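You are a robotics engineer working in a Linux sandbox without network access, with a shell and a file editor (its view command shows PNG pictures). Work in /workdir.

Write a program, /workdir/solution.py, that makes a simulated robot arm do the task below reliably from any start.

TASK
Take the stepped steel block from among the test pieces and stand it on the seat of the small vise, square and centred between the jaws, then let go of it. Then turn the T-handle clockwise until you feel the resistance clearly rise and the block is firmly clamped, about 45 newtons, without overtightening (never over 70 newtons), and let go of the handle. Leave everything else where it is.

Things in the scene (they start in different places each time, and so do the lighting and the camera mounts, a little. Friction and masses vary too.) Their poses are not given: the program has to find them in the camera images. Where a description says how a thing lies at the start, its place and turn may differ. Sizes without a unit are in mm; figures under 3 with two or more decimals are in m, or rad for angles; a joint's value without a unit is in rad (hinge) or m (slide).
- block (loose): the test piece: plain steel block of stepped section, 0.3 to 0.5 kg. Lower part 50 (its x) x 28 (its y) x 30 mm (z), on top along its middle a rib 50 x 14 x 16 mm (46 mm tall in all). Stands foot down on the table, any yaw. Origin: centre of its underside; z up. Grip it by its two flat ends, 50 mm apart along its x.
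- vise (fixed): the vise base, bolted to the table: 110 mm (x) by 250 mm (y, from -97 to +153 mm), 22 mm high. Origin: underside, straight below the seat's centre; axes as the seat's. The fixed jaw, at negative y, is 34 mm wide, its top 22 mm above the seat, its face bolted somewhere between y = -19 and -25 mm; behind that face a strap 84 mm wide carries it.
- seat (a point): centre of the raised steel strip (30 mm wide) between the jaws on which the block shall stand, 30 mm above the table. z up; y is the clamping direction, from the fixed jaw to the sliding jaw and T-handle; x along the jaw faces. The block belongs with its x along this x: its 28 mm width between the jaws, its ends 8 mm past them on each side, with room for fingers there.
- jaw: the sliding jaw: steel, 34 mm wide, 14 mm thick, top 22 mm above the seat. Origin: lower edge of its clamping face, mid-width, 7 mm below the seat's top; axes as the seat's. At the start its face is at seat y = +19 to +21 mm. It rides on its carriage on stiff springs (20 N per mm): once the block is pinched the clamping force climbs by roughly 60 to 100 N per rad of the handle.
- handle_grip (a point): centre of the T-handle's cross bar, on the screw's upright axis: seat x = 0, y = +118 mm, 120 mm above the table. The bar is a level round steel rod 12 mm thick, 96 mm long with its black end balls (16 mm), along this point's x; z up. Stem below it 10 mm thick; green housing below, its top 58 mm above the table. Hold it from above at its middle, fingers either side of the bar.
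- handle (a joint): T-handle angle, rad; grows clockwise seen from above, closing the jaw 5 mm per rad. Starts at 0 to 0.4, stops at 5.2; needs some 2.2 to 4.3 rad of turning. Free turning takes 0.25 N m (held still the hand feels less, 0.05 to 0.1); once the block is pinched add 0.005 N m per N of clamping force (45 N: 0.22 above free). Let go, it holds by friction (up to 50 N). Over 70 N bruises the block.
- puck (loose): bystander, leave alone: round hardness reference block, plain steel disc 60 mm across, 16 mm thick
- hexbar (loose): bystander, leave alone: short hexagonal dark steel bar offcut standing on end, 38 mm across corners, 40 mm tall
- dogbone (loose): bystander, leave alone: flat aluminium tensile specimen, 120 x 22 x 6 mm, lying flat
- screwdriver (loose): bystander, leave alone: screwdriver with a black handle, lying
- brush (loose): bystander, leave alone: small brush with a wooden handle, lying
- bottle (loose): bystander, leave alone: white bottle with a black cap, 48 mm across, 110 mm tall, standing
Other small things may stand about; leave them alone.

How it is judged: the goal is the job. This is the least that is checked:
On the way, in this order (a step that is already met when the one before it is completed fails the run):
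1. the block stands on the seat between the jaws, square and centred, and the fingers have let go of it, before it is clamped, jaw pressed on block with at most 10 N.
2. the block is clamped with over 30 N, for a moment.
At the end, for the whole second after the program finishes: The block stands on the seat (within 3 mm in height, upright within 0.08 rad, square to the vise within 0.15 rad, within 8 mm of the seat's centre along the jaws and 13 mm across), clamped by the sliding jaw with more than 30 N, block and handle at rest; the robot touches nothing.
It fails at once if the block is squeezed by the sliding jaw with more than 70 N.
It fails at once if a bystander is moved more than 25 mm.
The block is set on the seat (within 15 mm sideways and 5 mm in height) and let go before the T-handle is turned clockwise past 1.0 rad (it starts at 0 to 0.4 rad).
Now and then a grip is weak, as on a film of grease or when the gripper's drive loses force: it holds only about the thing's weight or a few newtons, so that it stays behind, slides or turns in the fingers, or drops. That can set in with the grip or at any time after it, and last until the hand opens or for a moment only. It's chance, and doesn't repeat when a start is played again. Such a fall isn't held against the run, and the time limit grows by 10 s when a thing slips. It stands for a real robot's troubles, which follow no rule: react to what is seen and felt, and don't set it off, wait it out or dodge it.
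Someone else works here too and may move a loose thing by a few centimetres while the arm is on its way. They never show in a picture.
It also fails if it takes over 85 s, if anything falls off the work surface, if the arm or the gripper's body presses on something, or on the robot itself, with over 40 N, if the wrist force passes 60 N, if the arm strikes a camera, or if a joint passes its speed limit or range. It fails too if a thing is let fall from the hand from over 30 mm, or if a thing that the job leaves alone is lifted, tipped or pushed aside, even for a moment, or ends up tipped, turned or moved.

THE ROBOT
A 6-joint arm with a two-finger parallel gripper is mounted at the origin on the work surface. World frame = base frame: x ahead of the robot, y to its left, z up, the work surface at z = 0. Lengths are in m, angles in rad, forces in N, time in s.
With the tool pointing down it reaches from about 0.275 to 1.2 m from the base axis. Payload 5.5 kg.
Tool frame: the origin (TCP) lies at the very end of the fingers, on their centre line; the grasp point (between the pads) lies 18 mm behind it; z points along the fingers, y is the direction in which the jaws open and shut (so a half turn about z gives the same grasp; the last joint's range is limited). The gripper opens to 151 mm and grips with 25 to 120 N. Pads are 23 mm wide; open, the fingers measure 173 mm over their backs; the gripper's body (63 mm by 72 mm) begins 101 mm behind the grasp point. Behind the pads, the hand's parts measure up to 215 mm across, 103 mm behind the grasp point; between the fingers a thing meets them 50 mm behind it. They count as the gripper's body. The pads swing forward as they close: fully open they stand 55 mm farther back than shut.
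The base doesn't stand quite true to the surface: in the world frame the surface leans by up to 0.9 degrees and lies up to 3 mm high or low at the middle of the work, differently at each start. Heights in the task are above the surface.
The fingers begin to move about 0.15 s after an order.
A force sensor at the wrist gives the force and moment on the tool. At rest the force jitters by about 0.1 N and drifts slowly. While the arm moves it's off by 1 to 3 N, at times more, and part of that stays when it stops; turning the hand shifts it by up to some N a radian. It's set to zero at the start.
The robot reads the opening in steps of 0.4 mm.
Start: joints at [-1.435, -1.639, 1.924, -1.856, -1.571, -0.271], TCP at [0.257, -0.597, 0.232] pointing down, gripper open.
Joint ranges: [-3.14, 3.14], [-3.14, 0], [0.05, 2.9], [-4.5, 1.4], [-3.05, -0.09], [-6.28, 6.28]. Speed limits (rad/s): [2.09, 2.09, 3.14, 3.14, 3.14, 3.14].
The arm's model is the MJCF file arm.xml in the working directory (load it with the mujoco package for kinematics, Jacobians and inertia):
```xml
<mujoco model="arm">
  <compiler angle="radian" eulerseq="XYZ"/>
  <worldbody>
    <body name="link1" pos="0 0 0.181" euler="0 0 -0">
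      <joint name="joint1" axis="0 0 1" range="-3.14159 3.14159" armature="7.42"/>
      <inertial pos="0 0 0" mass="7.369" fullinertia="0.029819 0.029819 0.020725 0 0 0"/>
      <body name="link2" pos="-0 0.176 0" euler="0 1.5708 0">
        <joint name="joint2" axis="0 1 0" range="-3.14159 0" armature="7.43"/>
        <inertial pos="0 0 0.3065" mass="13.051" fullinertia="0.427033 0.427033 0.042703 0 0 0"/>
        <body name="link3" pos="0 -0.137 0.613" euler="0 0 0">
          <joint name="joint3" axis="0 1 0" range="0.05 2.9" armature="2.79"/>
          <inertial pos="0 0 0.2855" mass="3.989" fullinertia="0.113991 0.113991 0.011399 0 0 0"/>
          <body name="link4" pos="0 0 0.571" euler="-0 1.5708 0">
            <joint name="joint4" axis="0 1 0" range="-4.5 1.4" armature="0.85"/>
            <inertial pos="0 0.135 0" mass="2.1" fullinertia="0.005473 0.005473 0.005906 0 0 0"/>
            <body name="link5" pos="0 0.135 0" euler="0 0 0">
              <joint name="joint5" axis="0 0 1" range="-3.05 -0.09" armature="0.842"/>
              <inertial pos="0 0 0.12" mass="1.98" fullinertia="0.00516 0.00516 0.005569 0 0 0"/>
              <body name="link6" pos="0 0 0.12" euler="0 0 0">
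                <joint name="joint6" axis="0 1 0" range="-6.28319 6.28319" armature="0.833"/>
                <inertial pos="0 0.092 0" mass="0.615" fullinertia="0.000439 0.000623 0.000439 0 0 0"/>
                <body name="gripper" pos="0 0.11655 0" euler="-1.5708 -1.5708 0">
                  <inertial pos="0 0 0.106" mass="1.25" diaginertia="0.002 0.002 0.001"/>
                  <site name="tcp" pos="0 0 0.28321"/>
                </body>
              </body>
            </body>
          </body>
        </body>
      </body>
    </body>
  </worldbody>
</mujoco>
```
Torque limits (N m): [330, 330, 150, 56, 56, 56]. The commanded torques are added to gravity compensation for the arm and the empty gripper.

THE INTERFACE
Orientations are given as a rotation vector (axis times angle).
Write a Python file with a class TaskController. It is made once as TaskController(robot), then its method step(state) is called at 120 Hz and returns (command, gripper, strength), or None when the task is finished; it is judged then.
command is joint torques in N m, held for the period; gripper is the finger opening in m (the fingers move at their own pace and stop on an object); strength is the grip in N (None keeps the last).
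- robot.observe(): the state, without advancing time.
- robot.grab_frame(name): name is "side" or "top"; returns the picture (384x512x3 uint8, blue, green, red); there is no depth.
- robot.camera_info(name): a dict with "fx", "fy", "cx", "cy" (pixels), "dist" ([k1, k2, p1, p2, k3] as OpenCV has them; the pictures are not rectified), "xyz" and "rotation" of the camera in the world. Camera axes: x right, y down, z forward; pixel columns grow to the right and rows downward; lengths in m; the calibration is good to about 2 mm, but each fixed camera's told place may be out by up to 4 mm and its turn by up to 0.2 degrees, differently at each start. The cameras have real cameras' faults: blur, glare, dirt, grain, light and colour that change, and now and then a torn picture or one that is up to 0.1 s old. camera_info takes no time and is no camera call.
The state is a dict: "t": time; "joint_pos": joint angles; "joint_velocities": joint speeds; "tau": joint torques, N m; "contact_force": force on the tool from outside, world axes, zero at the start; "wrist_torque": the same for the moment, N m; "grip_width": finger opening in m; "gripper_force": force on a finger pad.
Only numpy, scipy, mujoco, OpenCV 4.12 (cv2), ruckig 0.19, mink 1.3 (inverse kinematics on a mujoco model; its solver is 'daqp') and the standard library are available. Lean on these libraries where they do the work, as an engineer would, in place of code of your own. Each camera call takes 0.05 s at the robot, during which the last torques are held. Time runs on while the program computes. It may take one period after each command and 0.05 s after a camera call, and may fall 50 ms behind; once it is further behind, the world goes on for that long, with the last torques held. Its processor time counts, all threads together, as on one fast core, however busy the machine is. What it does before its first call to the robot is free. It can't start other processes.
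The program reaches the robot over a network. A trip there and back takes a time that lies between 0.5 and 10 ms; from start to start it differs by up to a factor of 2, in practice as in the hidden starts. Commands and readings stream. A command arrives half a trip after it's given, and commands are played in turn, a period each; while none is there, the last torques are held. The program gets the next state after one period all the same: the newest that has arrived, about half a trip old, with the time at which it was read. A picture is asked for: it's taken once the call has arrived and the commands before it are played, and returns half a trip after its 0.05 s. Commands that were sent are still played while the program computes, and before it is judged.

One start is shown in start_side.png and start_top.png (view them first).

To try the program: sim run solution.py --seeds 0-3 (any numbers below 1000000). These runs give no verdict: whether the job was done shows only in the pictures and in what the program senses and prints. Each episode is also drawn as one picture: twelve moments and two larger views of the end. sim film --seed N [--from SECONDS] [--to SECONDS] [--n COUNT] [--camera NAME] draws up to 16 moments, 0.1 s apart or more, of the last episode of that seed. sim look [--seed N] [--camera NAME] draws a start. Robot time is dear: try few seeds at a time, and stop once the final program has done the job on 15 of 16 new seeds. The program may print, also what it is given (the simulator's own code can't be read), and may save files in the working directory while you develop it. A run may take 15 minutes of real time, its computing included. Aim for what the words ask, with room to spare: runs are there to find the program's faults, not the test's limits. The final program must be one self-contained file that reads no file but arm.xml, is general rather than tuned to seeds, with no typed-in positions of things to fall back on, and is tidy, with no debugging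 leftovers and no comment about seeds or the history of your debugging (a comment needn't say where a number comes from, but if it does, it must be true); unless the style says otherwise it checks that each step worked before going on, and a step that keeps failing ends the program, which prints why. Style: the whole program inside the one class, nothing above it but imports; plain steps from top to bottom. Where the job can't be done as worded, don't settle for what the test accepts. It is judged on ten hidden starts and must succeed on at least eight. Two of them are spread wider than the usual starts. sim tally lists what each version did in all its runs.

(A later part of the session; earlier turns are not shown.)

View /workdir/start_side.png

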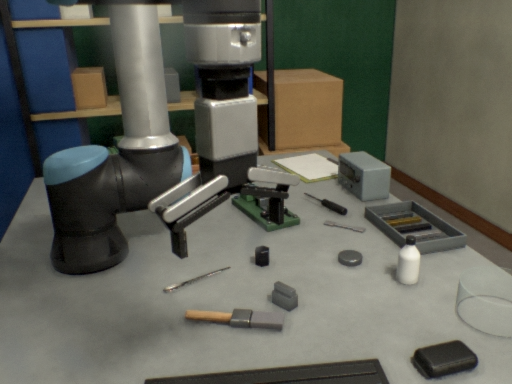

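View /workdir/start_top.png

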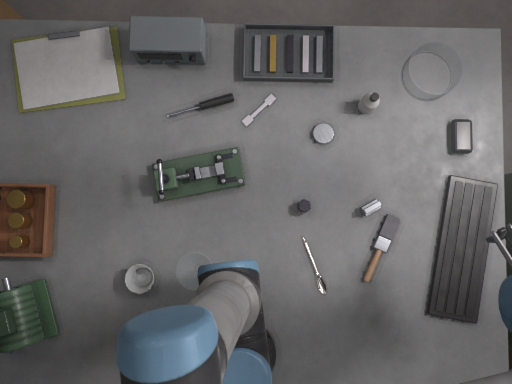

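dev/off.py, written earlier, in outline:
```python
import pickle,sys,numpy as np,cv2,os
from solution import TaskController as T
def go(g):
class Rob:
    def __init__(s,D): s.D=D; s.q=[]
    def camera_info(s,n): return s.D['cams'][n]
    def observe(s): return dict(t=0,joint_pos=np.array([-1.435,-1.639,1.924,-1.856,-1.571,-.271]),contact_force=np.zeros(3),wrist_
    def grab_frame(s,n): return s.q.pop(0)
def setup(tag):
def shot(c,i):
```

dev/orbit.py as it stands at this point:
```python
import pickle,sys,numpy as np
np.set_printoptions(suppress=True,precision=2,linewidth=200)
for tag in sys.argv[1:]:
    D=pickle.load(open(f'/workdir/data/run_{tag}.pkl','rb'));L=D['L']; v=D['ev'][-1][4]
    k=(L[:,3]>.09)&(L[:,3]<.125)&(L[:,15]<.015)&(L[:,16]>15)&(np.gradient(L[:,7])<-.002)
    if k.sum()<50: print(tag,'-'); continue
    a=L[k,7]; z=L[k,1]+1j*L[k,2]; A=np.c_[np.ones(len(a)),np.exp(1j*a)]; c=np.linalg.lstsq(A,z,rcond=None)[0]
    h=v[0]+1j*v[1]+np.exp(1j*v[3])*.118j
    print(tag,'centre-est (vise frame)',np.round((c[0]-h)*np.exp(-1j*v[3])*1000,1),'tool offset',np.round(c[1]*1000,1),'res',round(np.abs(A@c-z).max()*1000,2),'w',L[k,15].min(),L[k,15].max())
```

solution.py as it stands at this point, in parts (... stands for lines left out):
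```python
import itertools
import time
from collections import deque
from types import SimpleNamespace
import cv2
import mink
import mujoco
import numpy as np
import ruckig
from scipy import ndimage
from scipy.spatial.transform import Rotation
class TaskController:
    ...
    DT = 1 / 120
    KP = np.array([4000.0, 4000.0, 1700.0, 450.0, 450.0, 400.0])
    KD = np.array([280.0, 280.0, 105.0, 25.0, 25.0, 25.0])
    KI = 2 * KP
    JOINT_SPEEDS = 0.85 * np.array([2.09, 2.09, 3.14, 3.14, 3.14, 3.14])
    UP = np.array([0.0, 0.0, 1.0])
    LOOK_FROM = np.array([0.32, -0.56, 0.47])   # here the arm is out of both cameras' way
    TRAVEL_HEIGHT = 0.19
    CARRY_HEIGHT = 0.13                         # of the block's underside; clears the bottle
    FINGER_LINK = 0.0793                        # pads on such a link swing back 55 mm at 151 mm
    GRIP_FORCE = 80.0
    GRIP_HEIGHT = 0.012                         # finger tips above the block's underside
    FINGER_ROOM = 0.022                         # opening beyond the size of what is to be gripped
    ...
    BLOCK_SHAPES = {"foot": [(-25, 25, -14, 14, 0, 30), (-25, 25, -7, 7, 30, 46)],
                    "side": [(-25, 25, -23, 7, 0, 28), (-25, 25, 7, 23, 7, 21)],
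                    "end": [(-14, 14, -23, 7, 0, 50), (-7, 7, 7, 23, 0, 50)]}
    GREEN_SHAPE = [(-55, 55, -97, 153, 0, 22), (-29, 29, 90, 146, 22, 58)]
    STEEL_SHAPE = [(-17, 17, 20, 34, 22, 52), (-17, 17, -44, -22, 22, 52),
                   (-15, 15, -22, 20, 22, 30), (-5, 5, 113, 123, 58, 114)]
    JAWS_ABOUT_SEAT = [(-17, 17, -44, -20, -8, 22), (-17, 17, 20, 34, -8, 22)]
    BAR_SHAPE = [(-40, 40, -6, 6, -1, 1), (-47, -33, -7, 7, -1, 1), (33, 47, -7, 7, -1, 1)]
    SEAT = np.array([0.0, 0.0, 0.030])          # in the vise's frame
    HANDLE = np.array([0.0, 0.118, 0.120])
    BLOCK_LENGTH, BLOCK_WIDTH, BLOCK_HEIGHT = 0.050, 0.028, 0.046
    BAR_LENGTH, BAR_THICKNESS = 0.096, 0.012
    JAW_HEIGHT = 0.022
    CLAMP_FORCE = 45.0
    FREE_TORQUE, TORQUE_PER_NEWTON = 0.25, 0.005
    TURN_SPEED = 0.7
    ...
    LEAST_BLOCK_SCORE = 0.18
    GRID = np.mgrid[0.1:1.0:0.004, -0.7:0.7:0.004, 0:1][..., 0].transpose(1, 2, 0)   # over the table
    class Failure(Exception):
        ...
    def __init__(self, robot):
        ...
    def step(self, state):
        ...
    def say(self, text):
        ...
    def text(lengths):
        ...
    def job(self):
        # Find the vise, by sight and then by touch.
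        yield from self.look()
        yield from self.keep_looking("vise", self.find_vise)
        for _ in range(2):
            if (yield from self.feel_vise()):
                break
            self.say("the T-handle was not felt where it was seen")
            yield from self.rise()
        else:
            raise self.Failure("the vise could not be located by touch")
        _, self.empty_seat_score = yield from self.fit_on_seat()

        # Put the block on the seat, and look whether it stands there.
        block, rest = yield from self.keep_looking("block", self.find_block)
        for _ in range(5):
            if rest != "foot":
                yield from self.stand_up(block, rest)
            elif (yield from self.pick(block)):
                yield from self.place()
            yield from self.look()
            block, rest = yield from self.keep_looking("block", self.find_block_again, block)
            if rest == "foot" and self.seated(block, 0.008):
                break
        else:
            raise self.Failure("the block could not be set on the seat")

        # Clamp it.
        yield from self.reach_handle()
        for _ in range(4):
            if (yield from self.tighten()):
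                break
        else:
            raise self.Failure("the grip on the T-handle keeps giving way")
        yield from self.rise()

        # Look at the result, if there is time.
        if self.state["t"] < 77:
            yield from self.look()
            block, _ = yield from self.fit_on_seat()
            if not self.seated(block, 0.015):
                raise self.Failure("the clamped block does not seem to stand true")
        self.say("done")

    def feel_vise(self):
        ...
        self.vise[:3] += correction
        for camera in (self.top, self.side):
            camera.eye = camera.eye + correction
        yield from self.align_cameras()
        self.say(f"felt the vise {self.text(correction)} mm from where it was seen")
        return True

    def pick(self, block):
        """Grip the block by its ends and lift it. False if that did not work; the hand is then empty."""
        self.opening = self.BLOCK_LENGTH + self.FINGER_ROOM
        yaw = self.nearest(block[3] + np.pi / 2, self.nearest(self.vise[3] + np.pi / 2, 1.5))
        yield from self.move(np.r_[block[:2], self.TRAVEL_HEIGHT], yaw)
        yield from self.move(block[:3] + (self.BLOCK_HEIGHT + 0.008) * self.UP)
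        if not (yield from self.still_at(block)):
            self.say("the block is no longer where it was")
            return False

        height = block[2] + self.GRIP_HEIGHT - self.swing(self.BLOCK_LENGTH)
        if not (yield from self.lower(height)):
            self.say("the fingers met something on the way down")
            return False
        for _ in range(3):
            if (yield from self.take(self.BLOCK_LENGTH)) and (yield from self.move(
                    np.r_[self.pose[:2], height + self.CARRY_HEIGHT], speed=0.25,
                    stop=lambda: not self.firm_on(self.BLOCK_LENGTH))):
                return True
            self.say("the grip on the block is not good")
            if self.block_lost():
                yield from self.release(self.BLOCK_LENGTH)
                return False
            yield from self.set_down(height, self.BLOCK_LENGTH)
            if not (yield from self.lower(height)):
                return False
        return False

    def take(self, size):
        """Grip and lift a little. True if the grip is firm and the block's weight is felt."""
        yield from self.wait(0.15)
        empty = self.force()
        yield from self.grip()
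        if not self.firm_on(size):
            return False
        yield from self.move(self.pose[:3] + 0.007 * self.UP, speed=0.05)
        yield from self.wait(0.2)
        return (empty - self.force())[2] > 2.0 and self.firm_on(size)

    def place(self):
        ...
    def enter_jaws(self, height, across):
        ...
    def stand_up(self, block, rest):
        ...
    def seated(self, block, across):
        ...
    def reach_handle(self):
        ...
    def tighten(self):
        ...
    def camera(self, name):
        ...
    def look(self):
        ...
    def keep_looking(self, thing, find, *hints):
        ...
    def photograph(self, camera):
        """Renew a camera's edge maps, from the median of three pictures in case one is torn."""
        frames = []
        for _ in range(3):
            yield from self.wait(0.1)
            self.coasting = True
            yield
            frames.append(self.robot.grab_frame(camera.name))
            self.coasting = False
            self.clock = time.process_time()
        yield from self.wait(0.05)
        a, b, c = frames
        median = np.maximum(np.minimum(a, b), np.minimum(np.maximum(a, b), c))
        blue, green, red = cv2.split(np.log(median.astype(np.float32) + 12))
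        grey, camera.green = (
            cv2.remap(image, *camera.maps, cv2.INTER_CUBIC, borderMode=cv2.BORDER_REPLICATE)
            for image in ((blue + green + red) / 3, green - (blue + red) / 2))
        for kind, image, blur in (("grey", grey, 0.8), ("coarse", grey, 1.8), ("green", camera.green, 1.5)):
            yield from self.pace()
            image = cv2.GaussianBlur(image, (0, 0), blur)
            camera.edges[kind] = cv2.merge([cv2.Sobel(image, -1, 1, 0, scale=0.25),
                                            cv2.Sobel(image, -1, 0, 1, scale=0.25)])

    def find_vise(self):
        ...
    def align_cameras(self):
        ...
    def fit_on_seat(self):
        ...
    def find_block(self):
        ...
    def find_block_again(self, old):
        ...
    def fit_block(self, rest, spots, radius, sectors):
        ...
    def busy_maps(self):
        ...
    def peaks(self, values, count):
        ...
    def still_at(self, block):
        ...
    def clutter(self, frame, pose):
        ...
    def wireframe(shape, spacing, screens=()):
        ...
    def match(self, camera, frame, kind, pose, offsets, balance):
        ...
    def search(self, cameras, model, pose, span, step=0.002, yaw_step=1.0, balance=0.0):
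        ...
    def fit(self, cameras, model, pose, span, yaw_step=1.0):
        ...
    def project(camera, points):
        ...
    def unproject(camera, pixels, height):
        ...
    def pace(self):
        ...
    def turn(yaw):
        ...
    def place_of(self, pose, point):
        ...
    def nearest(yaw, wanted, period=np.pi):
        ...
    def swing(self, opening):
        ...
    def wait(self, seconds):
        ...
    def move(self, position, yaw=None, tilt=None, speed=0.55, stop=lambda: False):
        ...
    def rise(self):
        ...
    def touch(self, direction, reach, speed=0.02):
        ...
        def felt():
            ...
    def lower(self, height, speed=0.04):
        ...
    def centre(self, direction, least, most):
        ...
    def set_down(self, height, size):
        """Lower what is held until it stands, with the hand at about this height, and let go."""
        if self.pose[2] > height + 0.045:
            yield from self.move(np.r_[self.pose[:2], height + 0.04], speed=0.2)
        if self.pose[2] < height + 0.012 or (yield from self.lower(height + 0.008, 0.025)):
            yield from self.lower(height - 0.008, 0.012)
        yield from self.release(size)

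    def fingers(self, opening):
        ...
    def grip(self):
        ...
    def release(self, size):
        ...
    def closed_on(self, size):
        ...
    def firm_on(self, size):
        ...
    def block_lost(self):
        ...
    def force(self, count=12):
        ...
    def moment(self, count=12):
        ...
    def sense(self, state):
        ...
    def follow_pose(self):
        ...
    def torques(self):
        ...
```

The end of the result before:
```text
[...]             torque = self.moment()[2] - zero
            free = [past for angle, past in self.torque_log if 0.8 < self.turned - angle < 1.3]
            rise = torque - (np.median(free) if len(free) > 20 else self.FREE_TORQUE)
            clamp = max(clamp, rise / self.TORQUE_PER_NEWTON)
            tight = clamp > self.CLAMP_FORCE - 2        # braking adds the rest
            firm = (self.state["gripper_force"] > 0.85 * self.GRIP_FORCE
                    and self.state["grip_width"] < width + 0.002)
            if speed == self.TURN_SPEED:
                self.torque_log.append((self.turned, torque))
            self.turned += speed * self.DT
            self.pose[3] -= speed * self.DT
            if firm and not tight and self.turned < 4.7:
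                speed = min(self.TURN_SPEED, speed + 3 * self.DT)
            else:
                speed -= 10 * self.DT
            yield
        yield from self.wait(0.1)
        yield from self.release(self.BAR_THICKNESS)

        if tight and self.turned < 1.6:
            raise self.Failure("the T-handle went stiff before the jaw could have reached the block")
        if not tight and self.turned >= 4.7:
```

```bash
cd /workdir; python - <<'E'
s=open('solution.py').read()
i=s.index('''        if not (yield from self.lower(height)):
            self.say("the fingers met'''); j=s.index("    def take(self")
s=s[:i]+'''        for _ in range(3):
            if not (yield from self.lower(height)):
                self.say("the fingers met something on the way down")
                return False
            if (yield from self.take(self.BLOCK_LENGTH)):
                break
            self.say("the grip on the block is not good")
            if self.block_lost():
                yield from self.release(self.BLOCK_LENGTH)
                return False
            yield from self.set_down(height, self.BLOCK_LENGTH)
        else:
            return False

        if (yield from self.move(np.r_[self.pose[:2], height + self.CARRY_HEIGHT], speed=0.25,
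                                 stop=lambda: not self.firm_on(self.BLOCK_LENGTH))):
            return True
        self.say("the grip gave way while lifting")
        yield from self.set_down(height, self.BLOCK_LENGTH)
        return False

'''+s[j:]
a='''        if self.pose[2] > height + 0.045:
            yield from self.move(np.r_[self.pose[:2], height + 0.04], speed=0.2)
'''
assert a in s
s=s.replace(a,'''        if self.pose[2] > height + 0.05:
            yield from self.move(np.r_[self.pose[:2], height + 0.045], speed=0.2)
''')
open('solution.py','w').write(s)
E
sim run solution.py --seeds 200-205
```

```text
seed 200: ran (55.19 s)
  peaks (forces smoothed over 0.04 s; joint_speed as a share of its limit): {'wrist_N': 16.6, 'joint_speed': 0.83}
  printed:
     16.7 s  felt the vise (2.1, 3.0, 2.2) mm from where it was seen
     19.6 s  found the block at (662.0, -175.5) mm
     24.9 s  the grip on the block is not good
     32.6 s  the block met something above the seat
     40.2 s  the block is seen (-1.3, -0.9, -2.0) mm and 0.03 rad off the seat
     50.2 s  turned 3.40 rad, clamping with about 45 N
     53.9 s  the block is seen (-1.5, -8.1, 1.5) mm and 0.03 rad off the seat
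     53.9 s  done
seed 201: ran (52.55 s)
  peaks (forces smoothed over 0.04 s; joint_speed as a share of its limit): {'wrist_N': 12.47, 'joint_speed': 0.81}
  printed:
     16.9 s  felt the vise (-0.9, -2.8, 0.0) mm from where it was seen
     20.0 s  found the block at (343.5, -399.5) mm
     37.5 s  the block is seen (-2.1, -1.9, 3.0) mm and 0.00 rad off the seat
     47.6 s  turned 3.37 rad, clamping with about 45 N
     51.2 s  the block is seen (-3.0, -7.3, 0.0) mm and 0.00 rad off the seat
     51.2 s  done
seed 202: ran (51.93 s)
  peaks (forces smoothed over 0.04 s; joint_speed as a share of its limit): {'wrist_N': 10.06, 'joint_speed': 0.72}
  printed:
     17.0 s  felt the vise (0.8, -0.0, -1.7) mm from where it was seen
     19.9 s  found the block at (611.5, -331.5) mm
     22.6 s  the block is no longer where it was
     26.4 s  found the block on its foot at (611.5, -332.0) mm
     28.7 s  the block is no longer where it was
     32.5 s  found the block on its foot at (612.5, -330.0) mm
     34.8 s  the block is no longer where it was
     38.5 s  found the block on its foot at (612.5, -330.0) mm
     40.9 s  the block is no longer where it was
     44.6 s  found the block on its foot at (612.0, -331.5) mm
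     46.9 s  the block is no longer where it was
     50.6 s  found the block on its foot at (612.0, -331.5) mm
     50.6 s  stopped: the block could not be set on the seat
seed 203: ran (57.69 s)
  peaks (forces smoothed over 0.04 s; joint_speed as a share of its limit): {'wrist_N': 12.14, 'joint_speed': 0.78}; upsets: ['block was moved 23 mm at 21.0 s']
  printed:
     16.4 s  felt the vise (2.7, -5.7, 0.0) mm from where it was seen
     19.6 s  found the block at (532.5, -210.5) mm
     22.3 s  the block is no longer where it was
     26.2 s  found the block on its foot at (521.0, -190.0) mm
     42.9 s  the block is seen (0.3, -1.5, 1.0) mm and -0.03 rad off the seat
     52.6 s  turned 2.98 rad, clamping with about 45 N
     56.4 s  the block is seen (0.4, -4.5, -3.5) mm and 0.00 rad off the seat
     56.4 s  done
seed 204: ran (54.03 s)
  peaks (forces smoothed over 0.04 s; joint_speed as a share of its limit): {'wrist_N': 9.99, 'joint_speed': 0.74}
  printed:
     17.1 s  felt the vise (-2.8, 5.8, 4.3) mm from where it was seen
     20.2 s  found the block at (579.5, -155.0) mm
     37.8 s  the block is seen (0.3, 1.1, -1.5) mm and 0.03 rad off the seat
     48.8 s  turned 3.80 rad, clamping with about 45 N
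     52.7 s  the block is seen (-0.8, -5.8, -1.5) mm and 0.00 rad off the seat
     52.7 s  done
seed 205: ran (57.23 s)
  peaks (forces smoothed over 0.04 s; joint_speed as a share of its limit): {'wrist_N': 8.23, 'joint_speed': 0.81}; upsets: ['block was moved 21 mm at 19.5 s']
  printed:
     15.8 s  felt the vise (-2.9, -3.9, 1.1) mm from where it was seen
     18.6 s  found the block at (561.0, -376.5) mm
     21.2 s  the block is no longer where it was
     26.7 s  found the block on its foot at (559.5, -397.5) mm
     43.3 s  the block is seen (-0.9, -0.4, -2.0) mm and 0.05 rad off the seat
     52.4 s  turned 2.85 rad, clamping with about 46 N
     55.9 s  the block is seen (-1.7, -6.6, -0.5) mm and 0.05 rad off the seat
     55.9 s  done
seed 200 drawn, picture: /workdir/pics/film_54_200.png
seed 201 drawn, picture: /workdir/pics/film_54_201.png
seed 202 drawn, picture: /workdir/pics/film_54_202.png
seed 203 drawn, picture: /workdir/pics/film_54_203.png
seed 204 drawn, picture: /workdir/pics/film_54_204.png
seed 205 drawn, picture: /workdir/pics/film_54_205.png
6 run
```

```bash
cd /workdir; (cat solution.py dev/wrap.py; cat <<'E'
    def still_at(s,b):
        r=yield from super().still_at(b); s.say(f'still {r}'); raise s.Failure('probe')
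E
) > dev/t5.py; sim run dev/t5.py --seeds 202 | grep -E 'still|tag'
cat > dev/o6.py <<'E'
from off import *
import glob,re,io,contextlib
f=max(glob.glob('data/run_*'),key=os.path.getmtime); c=setup(f[-9:-4]); shot(c,0); b=go(c.find_block())[0]; fr=c.block_frames['foot']; m=[(fr,'grey')]
p0,s0=go(c.fit([c.side],m,b,(.006,0,.004,0))); a=crop(c,fr,p0,60,3)
c.robot.q=[x[2] for x in c.F[6:9]]; go(c.photograph(c.side)); c.side.im=cv2.remap(c.F[7][2],*c.side.maps,cv2.INTER_CUBIC)
p1,s1=go(c.fit([c.side],m,p0,(.012,0,.012,0))); print(f,(p0-b)*1000,s0,(p1-p0)*1000,s1,go(c.fit([c.side],m,p0,(.001,0,.001,0)))[1])
cv2.imwrite('data/z.png',np.hstack([a,crop(c,fr,p1,60,3)[:,360:]]))
E
python dev/o6.py
```

View /workdir/data/z.png

```text
     22.8 s  still False
    tag 04200
  0.0 s  found the block at (611.5, -331.5) mm
data/run_04200.pkl [-1.5  0.   0.   0. ] 0.5977842807769775 [-0.5  0.   8.   0. ] 0.459334135055542 0.42524367570877075
```

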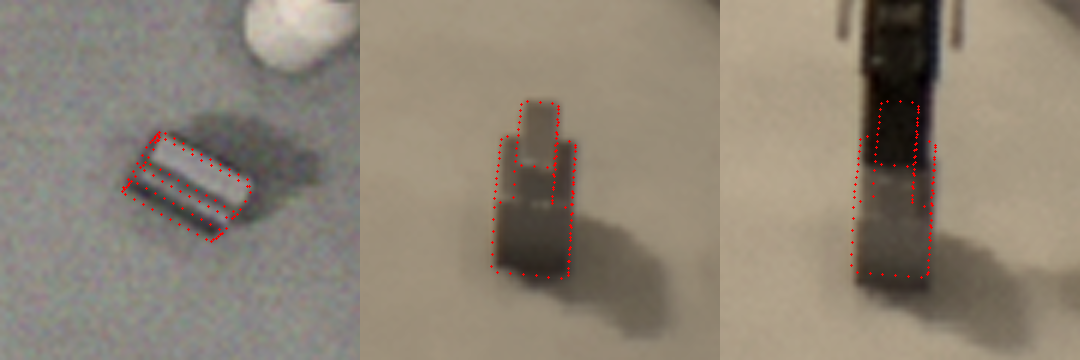

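```bash
cd /workdir; python - <<'E'
import pickle,numpy as np
for tag,t in (('85595',19.2),('77647',18.9),('22567',20.8),('27495',20.7),('56768',20.2),('27652',18.8),('49692',18.7),('55220',19.7)):
    L=pickle.load(open(f'data/run_{tag}.pkl','rb'))['L']; i=np.searchsorted(L[:,0],t); j=i+np.argmax(L[i:,3]<.06); print(tag,((L[i,1:4]-[*L[j,1:3],0])*1000).round())
s=open('solution.py').read()
def rep(a,b):
    global s
    assert s.count(a)==1,(s.count(a),a); s=s.replace(a,b)
rep('''        for _ in range(5):
            if rest != "foot":''','''        unmoved = False
        for _ in range(5):
            if rest != "foot":''')
rep("self.pick(block)):","self.pick(block, check=not unmoved)):")
rep('''            block, rest = yield from self.keep_looking("block", self.find_block_again, block)
''','''            old = block
            block, rest = yield from self.keep_looking("block", self.find_block_again, old)
            unmoved = np.linalg.norm(block[:2] - old[:2]) < 0.005
''')
rep('''    def pick(self, block):
        """Grip the block by its ends and lift it. False if that did not work; the hand is then empty."""''','''    def pick(self, block, check):
        """Grip the block by its ends and lift it. False if that did not work; the hand is then empty.
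        The check, for a block moved meanwhile, is made before the fingers come low enough to hide it."""''')
rep('''        yield from self.move(block[:3] + (self.BLOCK_HEIGHT + 0.008) * self.UP)
        if not (yield from self.still_at(block)):
            self.say("the block is no longer where it was")
            return False
''','''        yield from self.move(block[:3] + (self.BLOCK_HEIGHT + 0.045) * self.UP)
        if check and not (yield from self.still_at(block)):
            self.say("the block is no longer where it was")
            return False
        yield from self.move(block[:3] + (self.BLOCK_HEIGHT + 0.008) * self.UP)
''')
open('solution.py','w').write(s)
E
sim run solution.py --seeds 202
```

```bash
cd /workdir; sim run solution.py --seeds 300-304
```

```text
85595 [  0.  17. 190.]
77647 [ 92. 223. 190.]
22567 [ -0.  -0. 177.]
27495 [  0.  -1. 185.]
56768 [-31. 166. 190.]
27652 [-17. 157. 190.]
49692 [-15. 162. 190.]
55220 [ 12.  66. 190.]
seed 202: ran (53.33 s)
  peaks (forces smoothed over 0.04 s; joint_speed as a share of its limit): {'wrist_N': 10.05, 'joint_speed': 0.85}
  printed:
     17.0 s  felt the vise (0.7, -0.0, -1.6) mm from where it was seen
     21.2 s  found the block at (611.5, -331.5) mm
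     38.5 s  the block is seen (0.2, -2.1, -2.0) mm and 0.02 rad off the seat
     48.4 s  turned 3.31 rad, clamping with about 44 N
     52.0 s  the block is seen (0.2, -8.1, -1.5) mm and -0.02 rad off the seat
     52.0 s  done
seed 202 drawn, picture: /workdir/pics/film_56_202.png
1 run
```

```text
seed 300: ran (59.06 s)
  peaks (forces smoothed over 0.04 s; joint_speed as a share of its limit): {'wrist_N': 10.08, 'joint_speed': 0.85}; upsets: ['block was moved 15 mm at 21.4 s']
  printed:
     16.8 s  felt the vise (1.4, -1.8, 0.2) mm from where it was seen
     20.3 s  found the block at (565.5, -363.5) mm
     23.1 s  the block is no longer where it was
     26.9 s  found the block on its foot at (551.5, -369.5) mm
     44.5 s  the block is seen (0.7, -0.9, -1.5) mm and 0.03 rad off the seat
     54.0 s  turned 2.89 rad, clamping with about 44 N
     57.8 s  the block is seen (0.8, -6.5, -1.5) mm and -0.03 rad off the seat
     57.8 s  done
seed 301: ran (59.56 s)
  peaks (forces smoothed over 0.04 s; joint_speed as a share of its limit): {'wrist_N': 9.76, 'joint_speed': 0.85}; upsets: ['block was moved 23 mm at 21.8 s']
  printed:
     17.2 s  felt the vise (-0.1, 5.7, -1.8) mm from where it was seen
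     20.9 s  found the block at (583.0, -293.0) mm
     23.6 s  the block is no longer where it was
     27.5 s  found the block on its foot at (603.5, -281.5) mm
     44.6 s  the block is seen (0.5, -0.2, 0.5) mm and 0.00 rad off the seat
     54.5 s  turned 3.28 rad, clamping with about 43 N
     58.2 s  the block is seen (0.1, -7.4, 0.0) mm and 0.05 rad off the seat
     58.2 s  done
seed 302: ran (61.34 s)
  peaks (forces smoothed over 0.04 s; joint_speed as a share of its limit): {'wrist_N': 11.46, 'joint_speed': 0.78}; upsets: ['block was moved 35 mm at 21.2 s']
  printed:
     17.0 s  felt the vise (-2.4, 2.3, 1.7) mm from where it was seen
     20.4 s  found the block at (495.5, -249.0) mm
     23.0 s  the block is no longer where it was
     29.3 s  found the block on its foot at (462.0, -236.5) mm
     46.7 s  the block is seen (-1.8, -1.4, -1.5) mm and -0.05 rad off the seat
     56.2 s  turned 2.87 rad, clamping with about 44 N
     60.0 s  the block is seen (-1.6, -4.9, 3.5) mm and 0.03 rad off the seat
     60.0 s  done
seed 303: ran (54.55 s)
  peaks (forces smoothed over 0.04 s; joint_speed as a share of its limit): {'wrist_N': 10.11, 'joint_speed': 0.8}
  printed:
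     17.2 s  felt the vise (-3.0, 2.7, -3.1) mm from where it was seen
     20.8 s  found the block at (462.5, -130.5) mm
     38.4 s  the block is seen (-0.3, -1.1, -1.0) mm and 0.00 rad off the seat
     49.3 s  turned 3.79 rad, clamping with about 45 N
     53.2 s  the block is seen (0.6, -9.0, -1.0) mm and -0.03 rad off the seat
     53.2 s  done
seed 304: ran (54.61 s)
  peaks (forces smoothed over 0.04 s; joint_speed as a share of its limit): {'wrist_N': 10.18, 'joint_speed': 0.76}
  printed:
     17.1 s  felt the vise (-1.5, -4.8, 3.1) mm from where it was seen
     21.0 s  found the block at (358.5, -297.0) mm
     39.2 s  the block is seen (-0.5, -0.4, -1.5) mm and -0.05 rad off the seat
     49.4 s  turned 3.23 rad, clamping with about 45 N
     53.3 s  the block is seen (0.9, -6.1, -2.5) mm and 0.03 rad off the seat
     53.3 s  done
seed 300 drawn, picture: /workdir/pics/film_61_300.png
seed 301 drawn, picture: /workdir/pics/film_61_301.png
seed 302 drawn, picture: /workdir/pics/film_61_302.png
seed 303 drawn, picture: /workdir/pics/film_61_303.png
seed 304 drawn, picture: /workdir/pics/film_61_304.png
5 run
```

```bash
cd /workdir; sim run solution.py --seeds 305-310 | grep -v 'felt the'
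```

View /workdir/pics/film_61_302.png

```text
seed 305: ran (59.87 s)
  peaks (forces smoothed over 0.04 s; joint_speed as a share of its limit): {'wrist_N': 8.01, 'joint_speed': 0.76}; upsets: ['block was moved 32 mm at 21.0 s']
  printed:
     20.0 s  found the block at (555.5, -316.0) mm
     22.9 s  the block is no longer where it was
     27.0 s  found the block on its foot at (542.5, -287.5) mm
     44.5 s  the block is seen (-0.1, -2.5, -2.0) mm and 0.05 rad off the seat
     54.6 s  turned 3.19 rad, clamping with about 45 N
     58.6 s  the block is seen (0.3, -7.0, -1.5) mm and 0.03 rad off the seat
     58.6 s  done
seed 306: ran (59.83 s)
  peaks (forces smoothed over 0.04 s; joint_speed as a share of its limit): {'wrist_N': 9.86, 'joint_speed': 0.81}; upsets: ['block was moved 31 mm at 20.0 s']
  printed:
     19.5 s  found the block at (684.0, -139.5) mm
     21.8 s  the block is no longer where it was
     28.2 s  found the block on its foot at (653.5, -150.5) mm
     45.1 s  the block is seen (1.7, 0.5, -3.0) mm and 0.00 rad off the seat
     54.8 s  turned 3.12 rad, clamping with about 44 N
     58.5 s  the block is seen (1.2, -6.6, -1.5) mm and -0.03 rad off the seat
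     58.5 s  done
seed 307: ran (53.85 s)
  peaks (forces smoothed over 0.04 s; joint_speed as a share of its limit): {'wrist_N': 12.86, 'joint_speed': 0.85}
  printed:
     20.0 s  found the block at (379.0, -221.5) mm
     38.0 s  the block is seen (-0.5, -1.4, -3.0) mm and 0.00 rad off the seat
     48.6 s  turned 3.66 rad, clamping with about 45 N
     52.5 s  the block is seen (1.0, -9.8, -1.5) mm and 0.03 rad off the seat
     52.5 s  done
seed 308: ran (59.35 s)
  peaks (forces smoothed over 0.04 s; joint_speed as a share of its limit): {'wrist_N': 11.81, 'joint_speed': 0.85}; upsets: ['block was moved 21 mm at 20.9 s']
  printed:
     20.2 s  found the block at (413.5, -211.0) mm
     22.7 s  the block is no longer where it was
     26.7 s  found the block on its foot at (424.0, -230.5) mm
     43.6 s  the block is seen (0.5, -2.5, 1.5) mm and 0.00 rad off the seat
     54.3 s  turned 3.76 rad, clamping with about 44 N
     58.0 s  the block is seen (-0.0, -10.5, 2.0) mm and 0.03 rad off the seat
     58.0 s  done
seed 309: ran (55.12 s)
  peaks (forces smoothed over 0.04 s; joint_speed as a share of its limit): {'wrist_N': 8.95, 'joint_speed': 0.76}
  printed:
     20.8 s  found the block at (412.5, -423.0) mm
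     39.7 s  the block is seen (0.0, 0.0, 0.5) mm and 0.00 rad off the seat
     49.9 s  turned 3.35 rad, clamping with about 45 N
     53.8 s  the block is seen (0.4, -6.1, -1.5) mm and -0.02 rad off the seat
     53.8 s  done
seed 310: ran (53.43 s)
  peaks (forces smoothed over 0.04 s; joint_speed as a share of its limit): {'wrist_N': 9.95, 'joint_speed': 0.83}
  printed:
     20.8 s  found the block at (649.5, -147.0) mm
     38.5 s  the block is seen (-0.7, -1.2, -2.0) mm and -0.05 rad off the seat
     48.1 s  turned 2.82 rad, clamping with about 45 N
     52.1 s  the block is seen (-0.5, -4.2, -1.5) mm and 0.00 rad off the seat
     52.1 s  done
seed 305 drawn, picture: /workdir/pics/film_67_305.png
seed 306 drawn, picture: /workdir/pics/film_67_306.png
seed 307 drawn, picture: /workdir/pics/film_67_307.png
seed 308 drawn, picture: /workdir/pics/film_67_308.png
seed 309 drawn, picture: /workdir/pics/film_67_309.png
seed 310 drawn, picture: /workdir/pics/film_67_310.png
6 run
```

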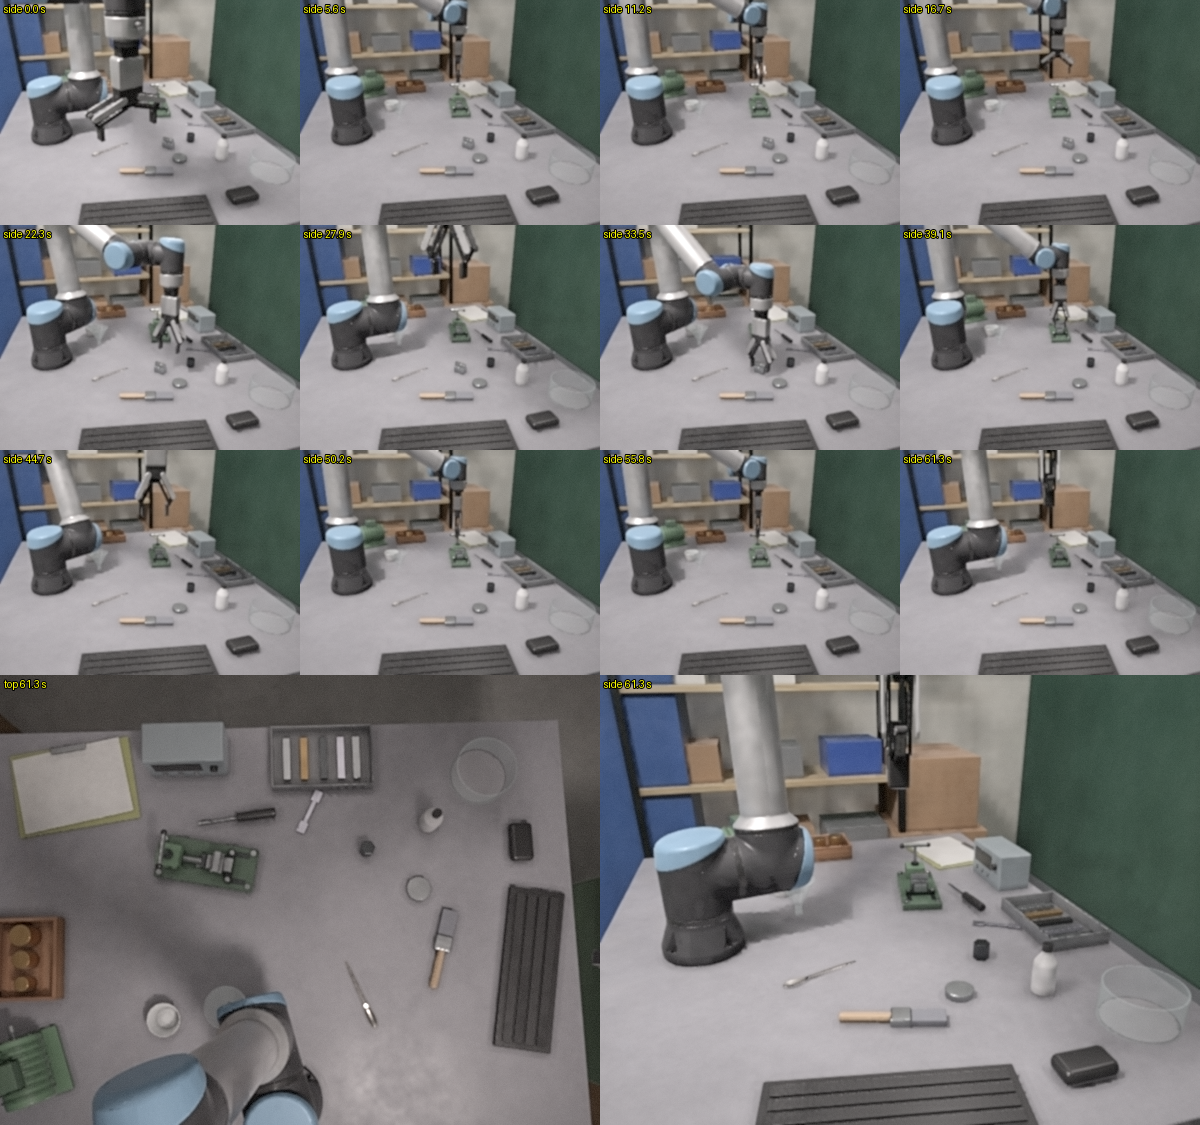

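```bash
cd /workdir; sim run solution.py --seeds 311-315 | grep -v -e 'felt the' -e drawn
cat > dev/o7.py <<'E'
from off import *
for tag in ('40615','98383','27652','49692','77268','55220','65864','56768'):
    c=setup(tag); shot(c,-1); yaw=c.D['L'][-1,7]; L=c.D['L']
    p,s=go(c.fit([c.top,c.side],c.bar_model,np.r_[c.place_of(c.vise,c.HANDLE),yaw],(.004,.004,.004,.4),.05))
    k=np.where((np.gradient(L[:,7])<-.005)&(L[:,15]<.015)&(L[:,16]>15))[0]; a=-L[k,7]; m=np.convolve(L[k,14],np.ones(7)/7,'same')
    free=np.median(m[(a[-1]-a>.85)&(a[-1]-a<1.3)]); r=(m-free>.05)&(m-free<.19)&(a[-1]-a<.8)&(a[-1]-a>.04); sl,ic=np.polyfit(a[r],(m[r]-free)/.005,1)
    print(tag,'bar-hand %.2f rad; slope %.0f N/rad; force at stop %.0f'%(p[3]-yaw,sl,sl*(-yaw)+ic))
E
python dev/o7.py; sim tally | tail -30
```

```text
seed 311: ran (52.43 s)
  peaks (forces smoothed over 0.04 s; joint_speed as a share of its limit): {'wrist_N': 8.83, 'joint_speed': 0.78}
  printed:
     20.4 s  found the block at (546.5, -367.0) mm
     37.7 s  the block is seen (-0.5, 0.1, -3.5) mm and 0.02 rad off the seat
     47.5 s  turned 3.22 rad, clamping with about 45 N
     51.1 s  the block is seen (1.5, -6.3, -1.0) mm and 0.05 rad off the seat
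     51.1 s  done
seed 312: ran (61.68 s)
  peaks (forces smoothed over 0.04 s; joint_speed as a share of its limit): {'wrist_N': 10.78, 'joint_speed': 0.82}; upsets: ['block was moved 31 mm at 21.1 s']
  printed:
     20.2 s  found the block at (513.0, -96.0) mm
     22.8 s  the block is no longer where it was
     29.0 s  found the block on its foot at (478.0, -95.5) mm
     45.9 s  the block is seen (-0.5, -0.2, -1.5) mm and 0.03 rad off the seat
     56.5 s  turned 3.66 rad, clamping with about 45 N
     60.4 s  the block is seen (0.4, -9.0, 0.0) mm and 0.03 rad off the seat
     60.4 s  done
seed 313: ran (63.9 s)
  peaks (forces smoothed over 0.04 s; joint_speed as a share of its limit): {'wrist_N': 9.7, 'joint_speed': 0.83}; upsets: ['block was moved 16 mm at 20.4 s']
  printed:
     19.7 s  found the block at (613.5, -317.5) mm
     22.2 s  the block is no longer where it was
     26.1 s  found the block on its foot at (601.0, -328.0) mm
     28.3 s  the block is no longer where it was
     32.2 s  found the block on its foot at (601.0, -328.0) mm
     48.8 s  the block is seen (-0.3, -0.7, 0.5) mm and 0.00 rad off the seat
     59.0 s  turned 3.55 rad, clamping with about 45 N
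     62.6 s  the block is seen (0.3, -7.4, 0.0) mm and 0.00 rad off the seat
     62.6 s  done
seed 314: ran (57.53 s)
  peaks (forces smoothed over 0.04 s; joint_speed as a share of its limit): {'wrist_N': 9.87, 'joint_speed': 0.8}; upsets: ['block was moved 18 mm at 20.9 s']
  printed:
     20.2 s  found the block at (464.0, -261.0) mm
     22.7 s  the block is no longer where it was
     26.5 s  found the block on its foot at (465.0, -243.0) mm
     30.4 s  the fingers met something on the way down
     34.4 s  found the block on its foot at (464.5, -243.0) mm
     37.7 s  the fingers met something on the way down
     41.9 s  found the block on its foot at (465.0, -243.0) mm
     45.1 s  the fingers met something on the way down
     49.1 s  found the block on its foot at (465.0, -242.5) mm
     52.3 s  the fingers met something on the way down
     56.2 s  found the block on its foot at (465.0, -243.0) mm
     56.2 s  stopped: the block could not be set on the seat
seed 315: ran (54.26 s)
  peaks (forces smoothed over 0.04 s; joint_speed as a share of its limit): {'wrist_N': 10.1, 'joint_speed': 0.76}
  printed:
     20.3 s  found the block at (602.0, -235.0) mm
     37.9 s  the block is seen (0.3, -3.0, 0.5) mm and 0.00 rad off the seat
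     49.1 s  turned 4.01 rad, clamping with about 44 N
     53.0 s  the block is seen (1.1, -9.6, -0.5) mm and 0.00 rad off the seat
     53.0 s  done
5 run
40615 bar-hand 0.04 rad; slope 88 N/rad; force at stop 48
98383 bar-hand 0.05 rad; slope 91 N/rad; force at stop 49
27652 bar-hand 0.08 rad; slope 87 N/rad; force at stop 48
49692 bar-hand 0.06 rad; slope 88 N/rad; force at stop 47
77268 bar-hand 0.07 rad; slope 87 N/rad; force at stop 48
55220 bar-hand 0.08 rad; slope 79 N/rad; force at stop 48
65864 bar-hand 0.03 rad; slope 89 N/rad; force at stop 49
56768 bar-hand -0.03 rad; slope 93 N/rad; force at stop 49
versions 1-7: 24 runs
version 8, dev/logged.py: 8 runs, on seeds 4-11; peak wrist force 14 N, highest fall 0 mm, largest shift of a thing to be left alone 0 mm
version 9, dev/logged.py: 3 runs, on seeds 4,12-13; peak wrist force 10 N, highest fall 0 mm, largest shift of a thing to be left alone 0 mm
version 10, dev/t1.py: 1 runs, on seeds 7; peak wrist force 13 N, highest fall 1 mm, largest shift of a thing to be left alone 5 mm
version 11, dev/t2.py: 1 runs, on seeds 5; peak wrist force 60 N, highest fall 0 mm, largest shift of a thing to be left alone 0 mm
version 12, dev/t3.py: 1 runs, on seeds 6; peak wrist force 13 N, highest fall 0 mm, largest shift of a thing to be left alone 0 mm
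version 13, dev/t4.py: 1 runs, on seeds 10; peak wrist force 9 N, highest fall 102 mm, largest shift of a thing to be left alone 0 mm
version 14, dev/t2.py: 1 runs, on seeds 5; peak wrist force 14 N, highest fall 1 mm, largest shift of a thing to be left alone 0 mm
version 15, dev/t4.py: 2 runs, on seeds 10-11; peak wrist force 11 N, highest fall 97 mm, largest shift of a thing to be left alone 1 mm
version 16, dev/logged.py: 6 runs, on seeds 100-105; peak wrist force 12 N, highest fall 0 mm, largest shift of a thing to be left alone 0 mm
version 17, solution.py: 6 runs, on seeds 200-205; peak wrist force 17 N, highest fall 0 mm, largest shift of a thing to be left alone 0 mm
version 18, dev/t5.py: 1 runs, on seeds 202; peak wrist force 7 N, highest fall 0 mm, largest shift of a thing to be left alone 0 mm
version 19, solution.py as it stands: 17 runs, on seeds 202,300-315; peak wrist force 13 N, highest fall 0 mm, largest shift of a thing to be left alone 0 mm
```

```bash
cd /workdir; sim film --seed 314 --from 26 --to 31 --n 4 --camera top; sim film --seed 314 --from 29.6 --to 30.4 --n 4 --camera side; ls -t pics | head -4
```

```text
picture: /workdir/pics/part_2_314.png
picture: /workdir/pics/part_3_314.png
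part_3_314.png
part_2_314.png
film_72_315.png
film_72_314.png
```

View /workdir/pics/film_72_314.png

View /workdir/pics/part_3_314.png

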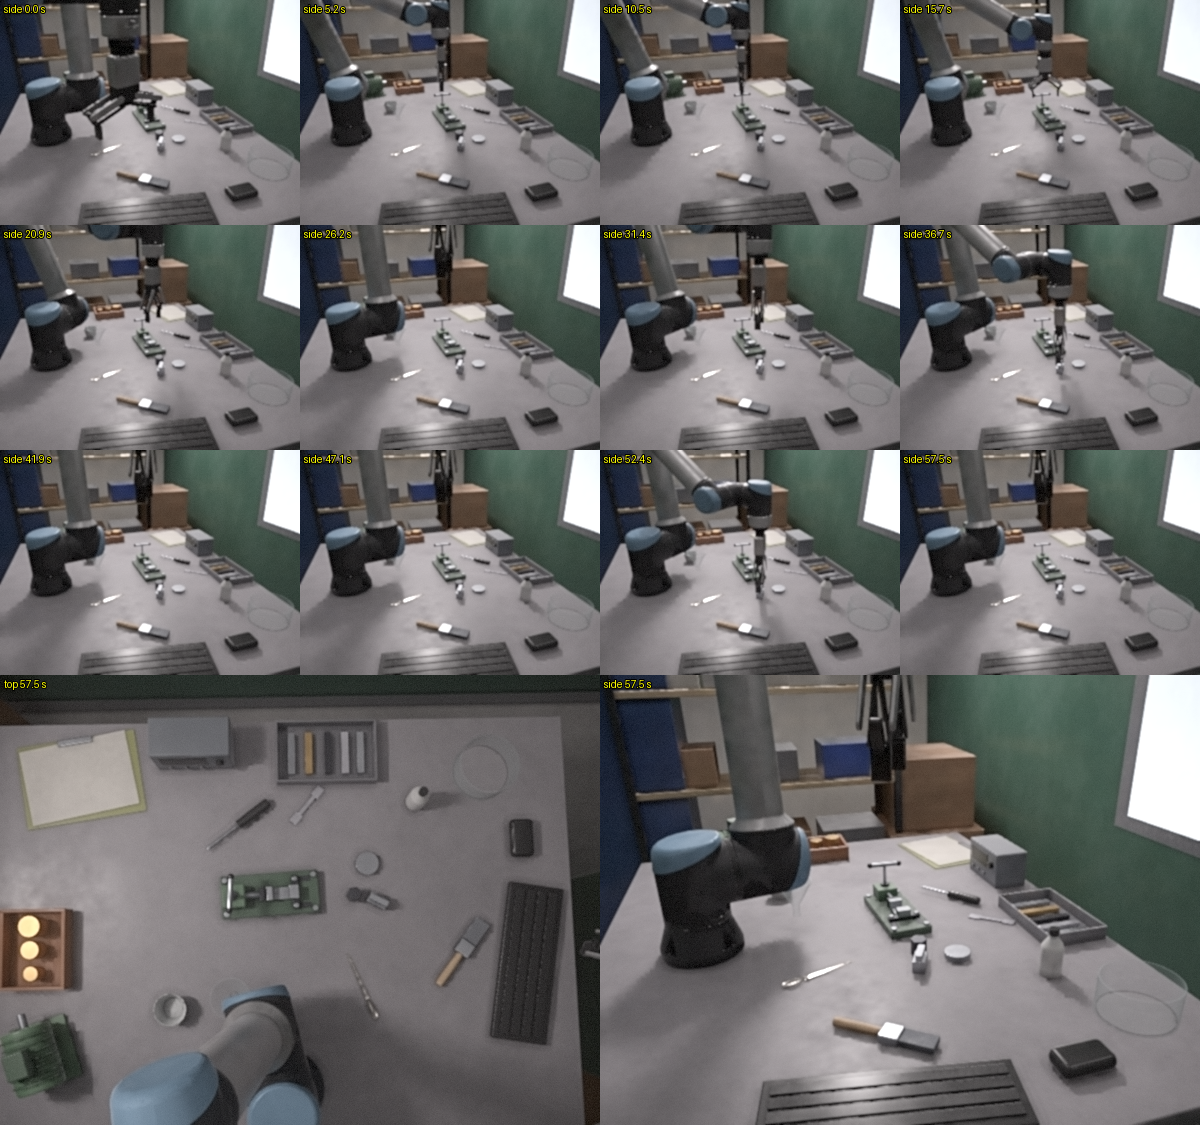

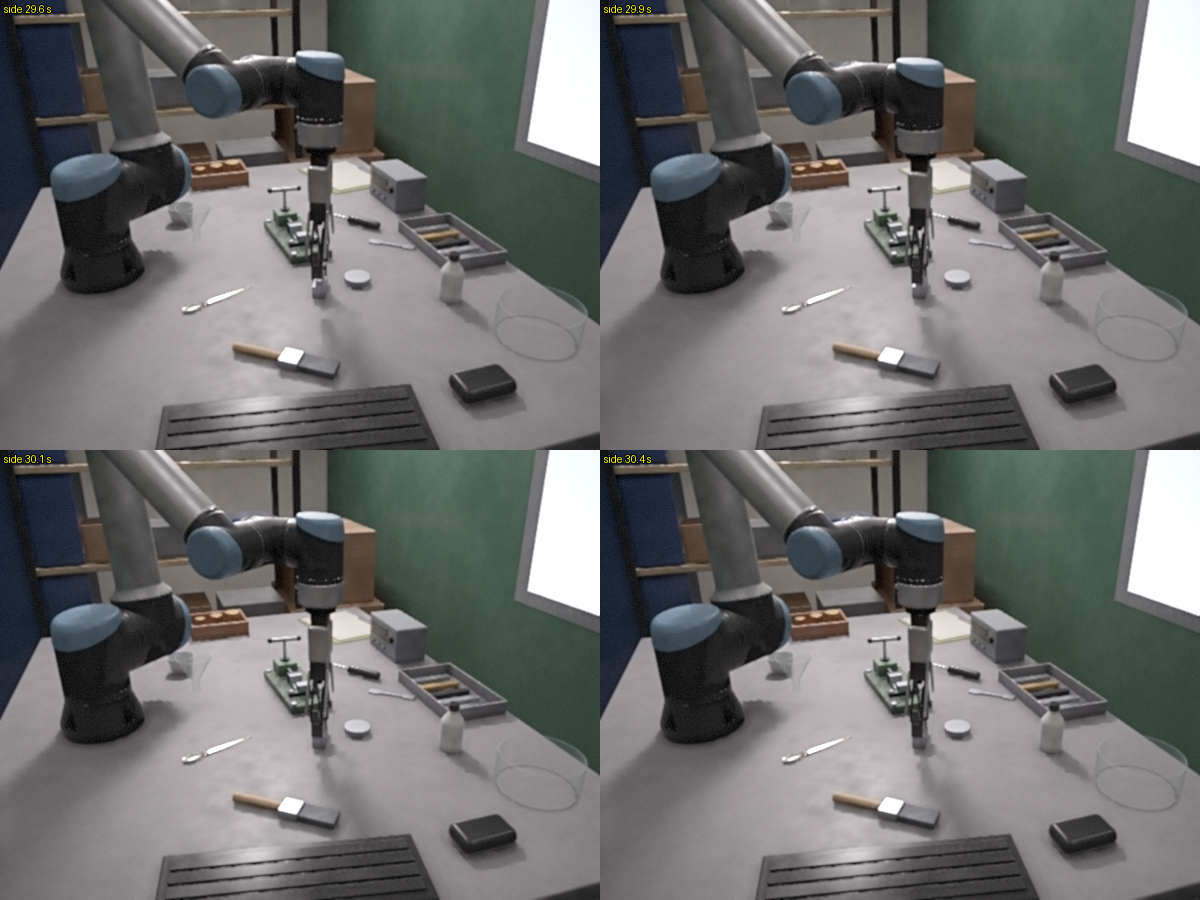

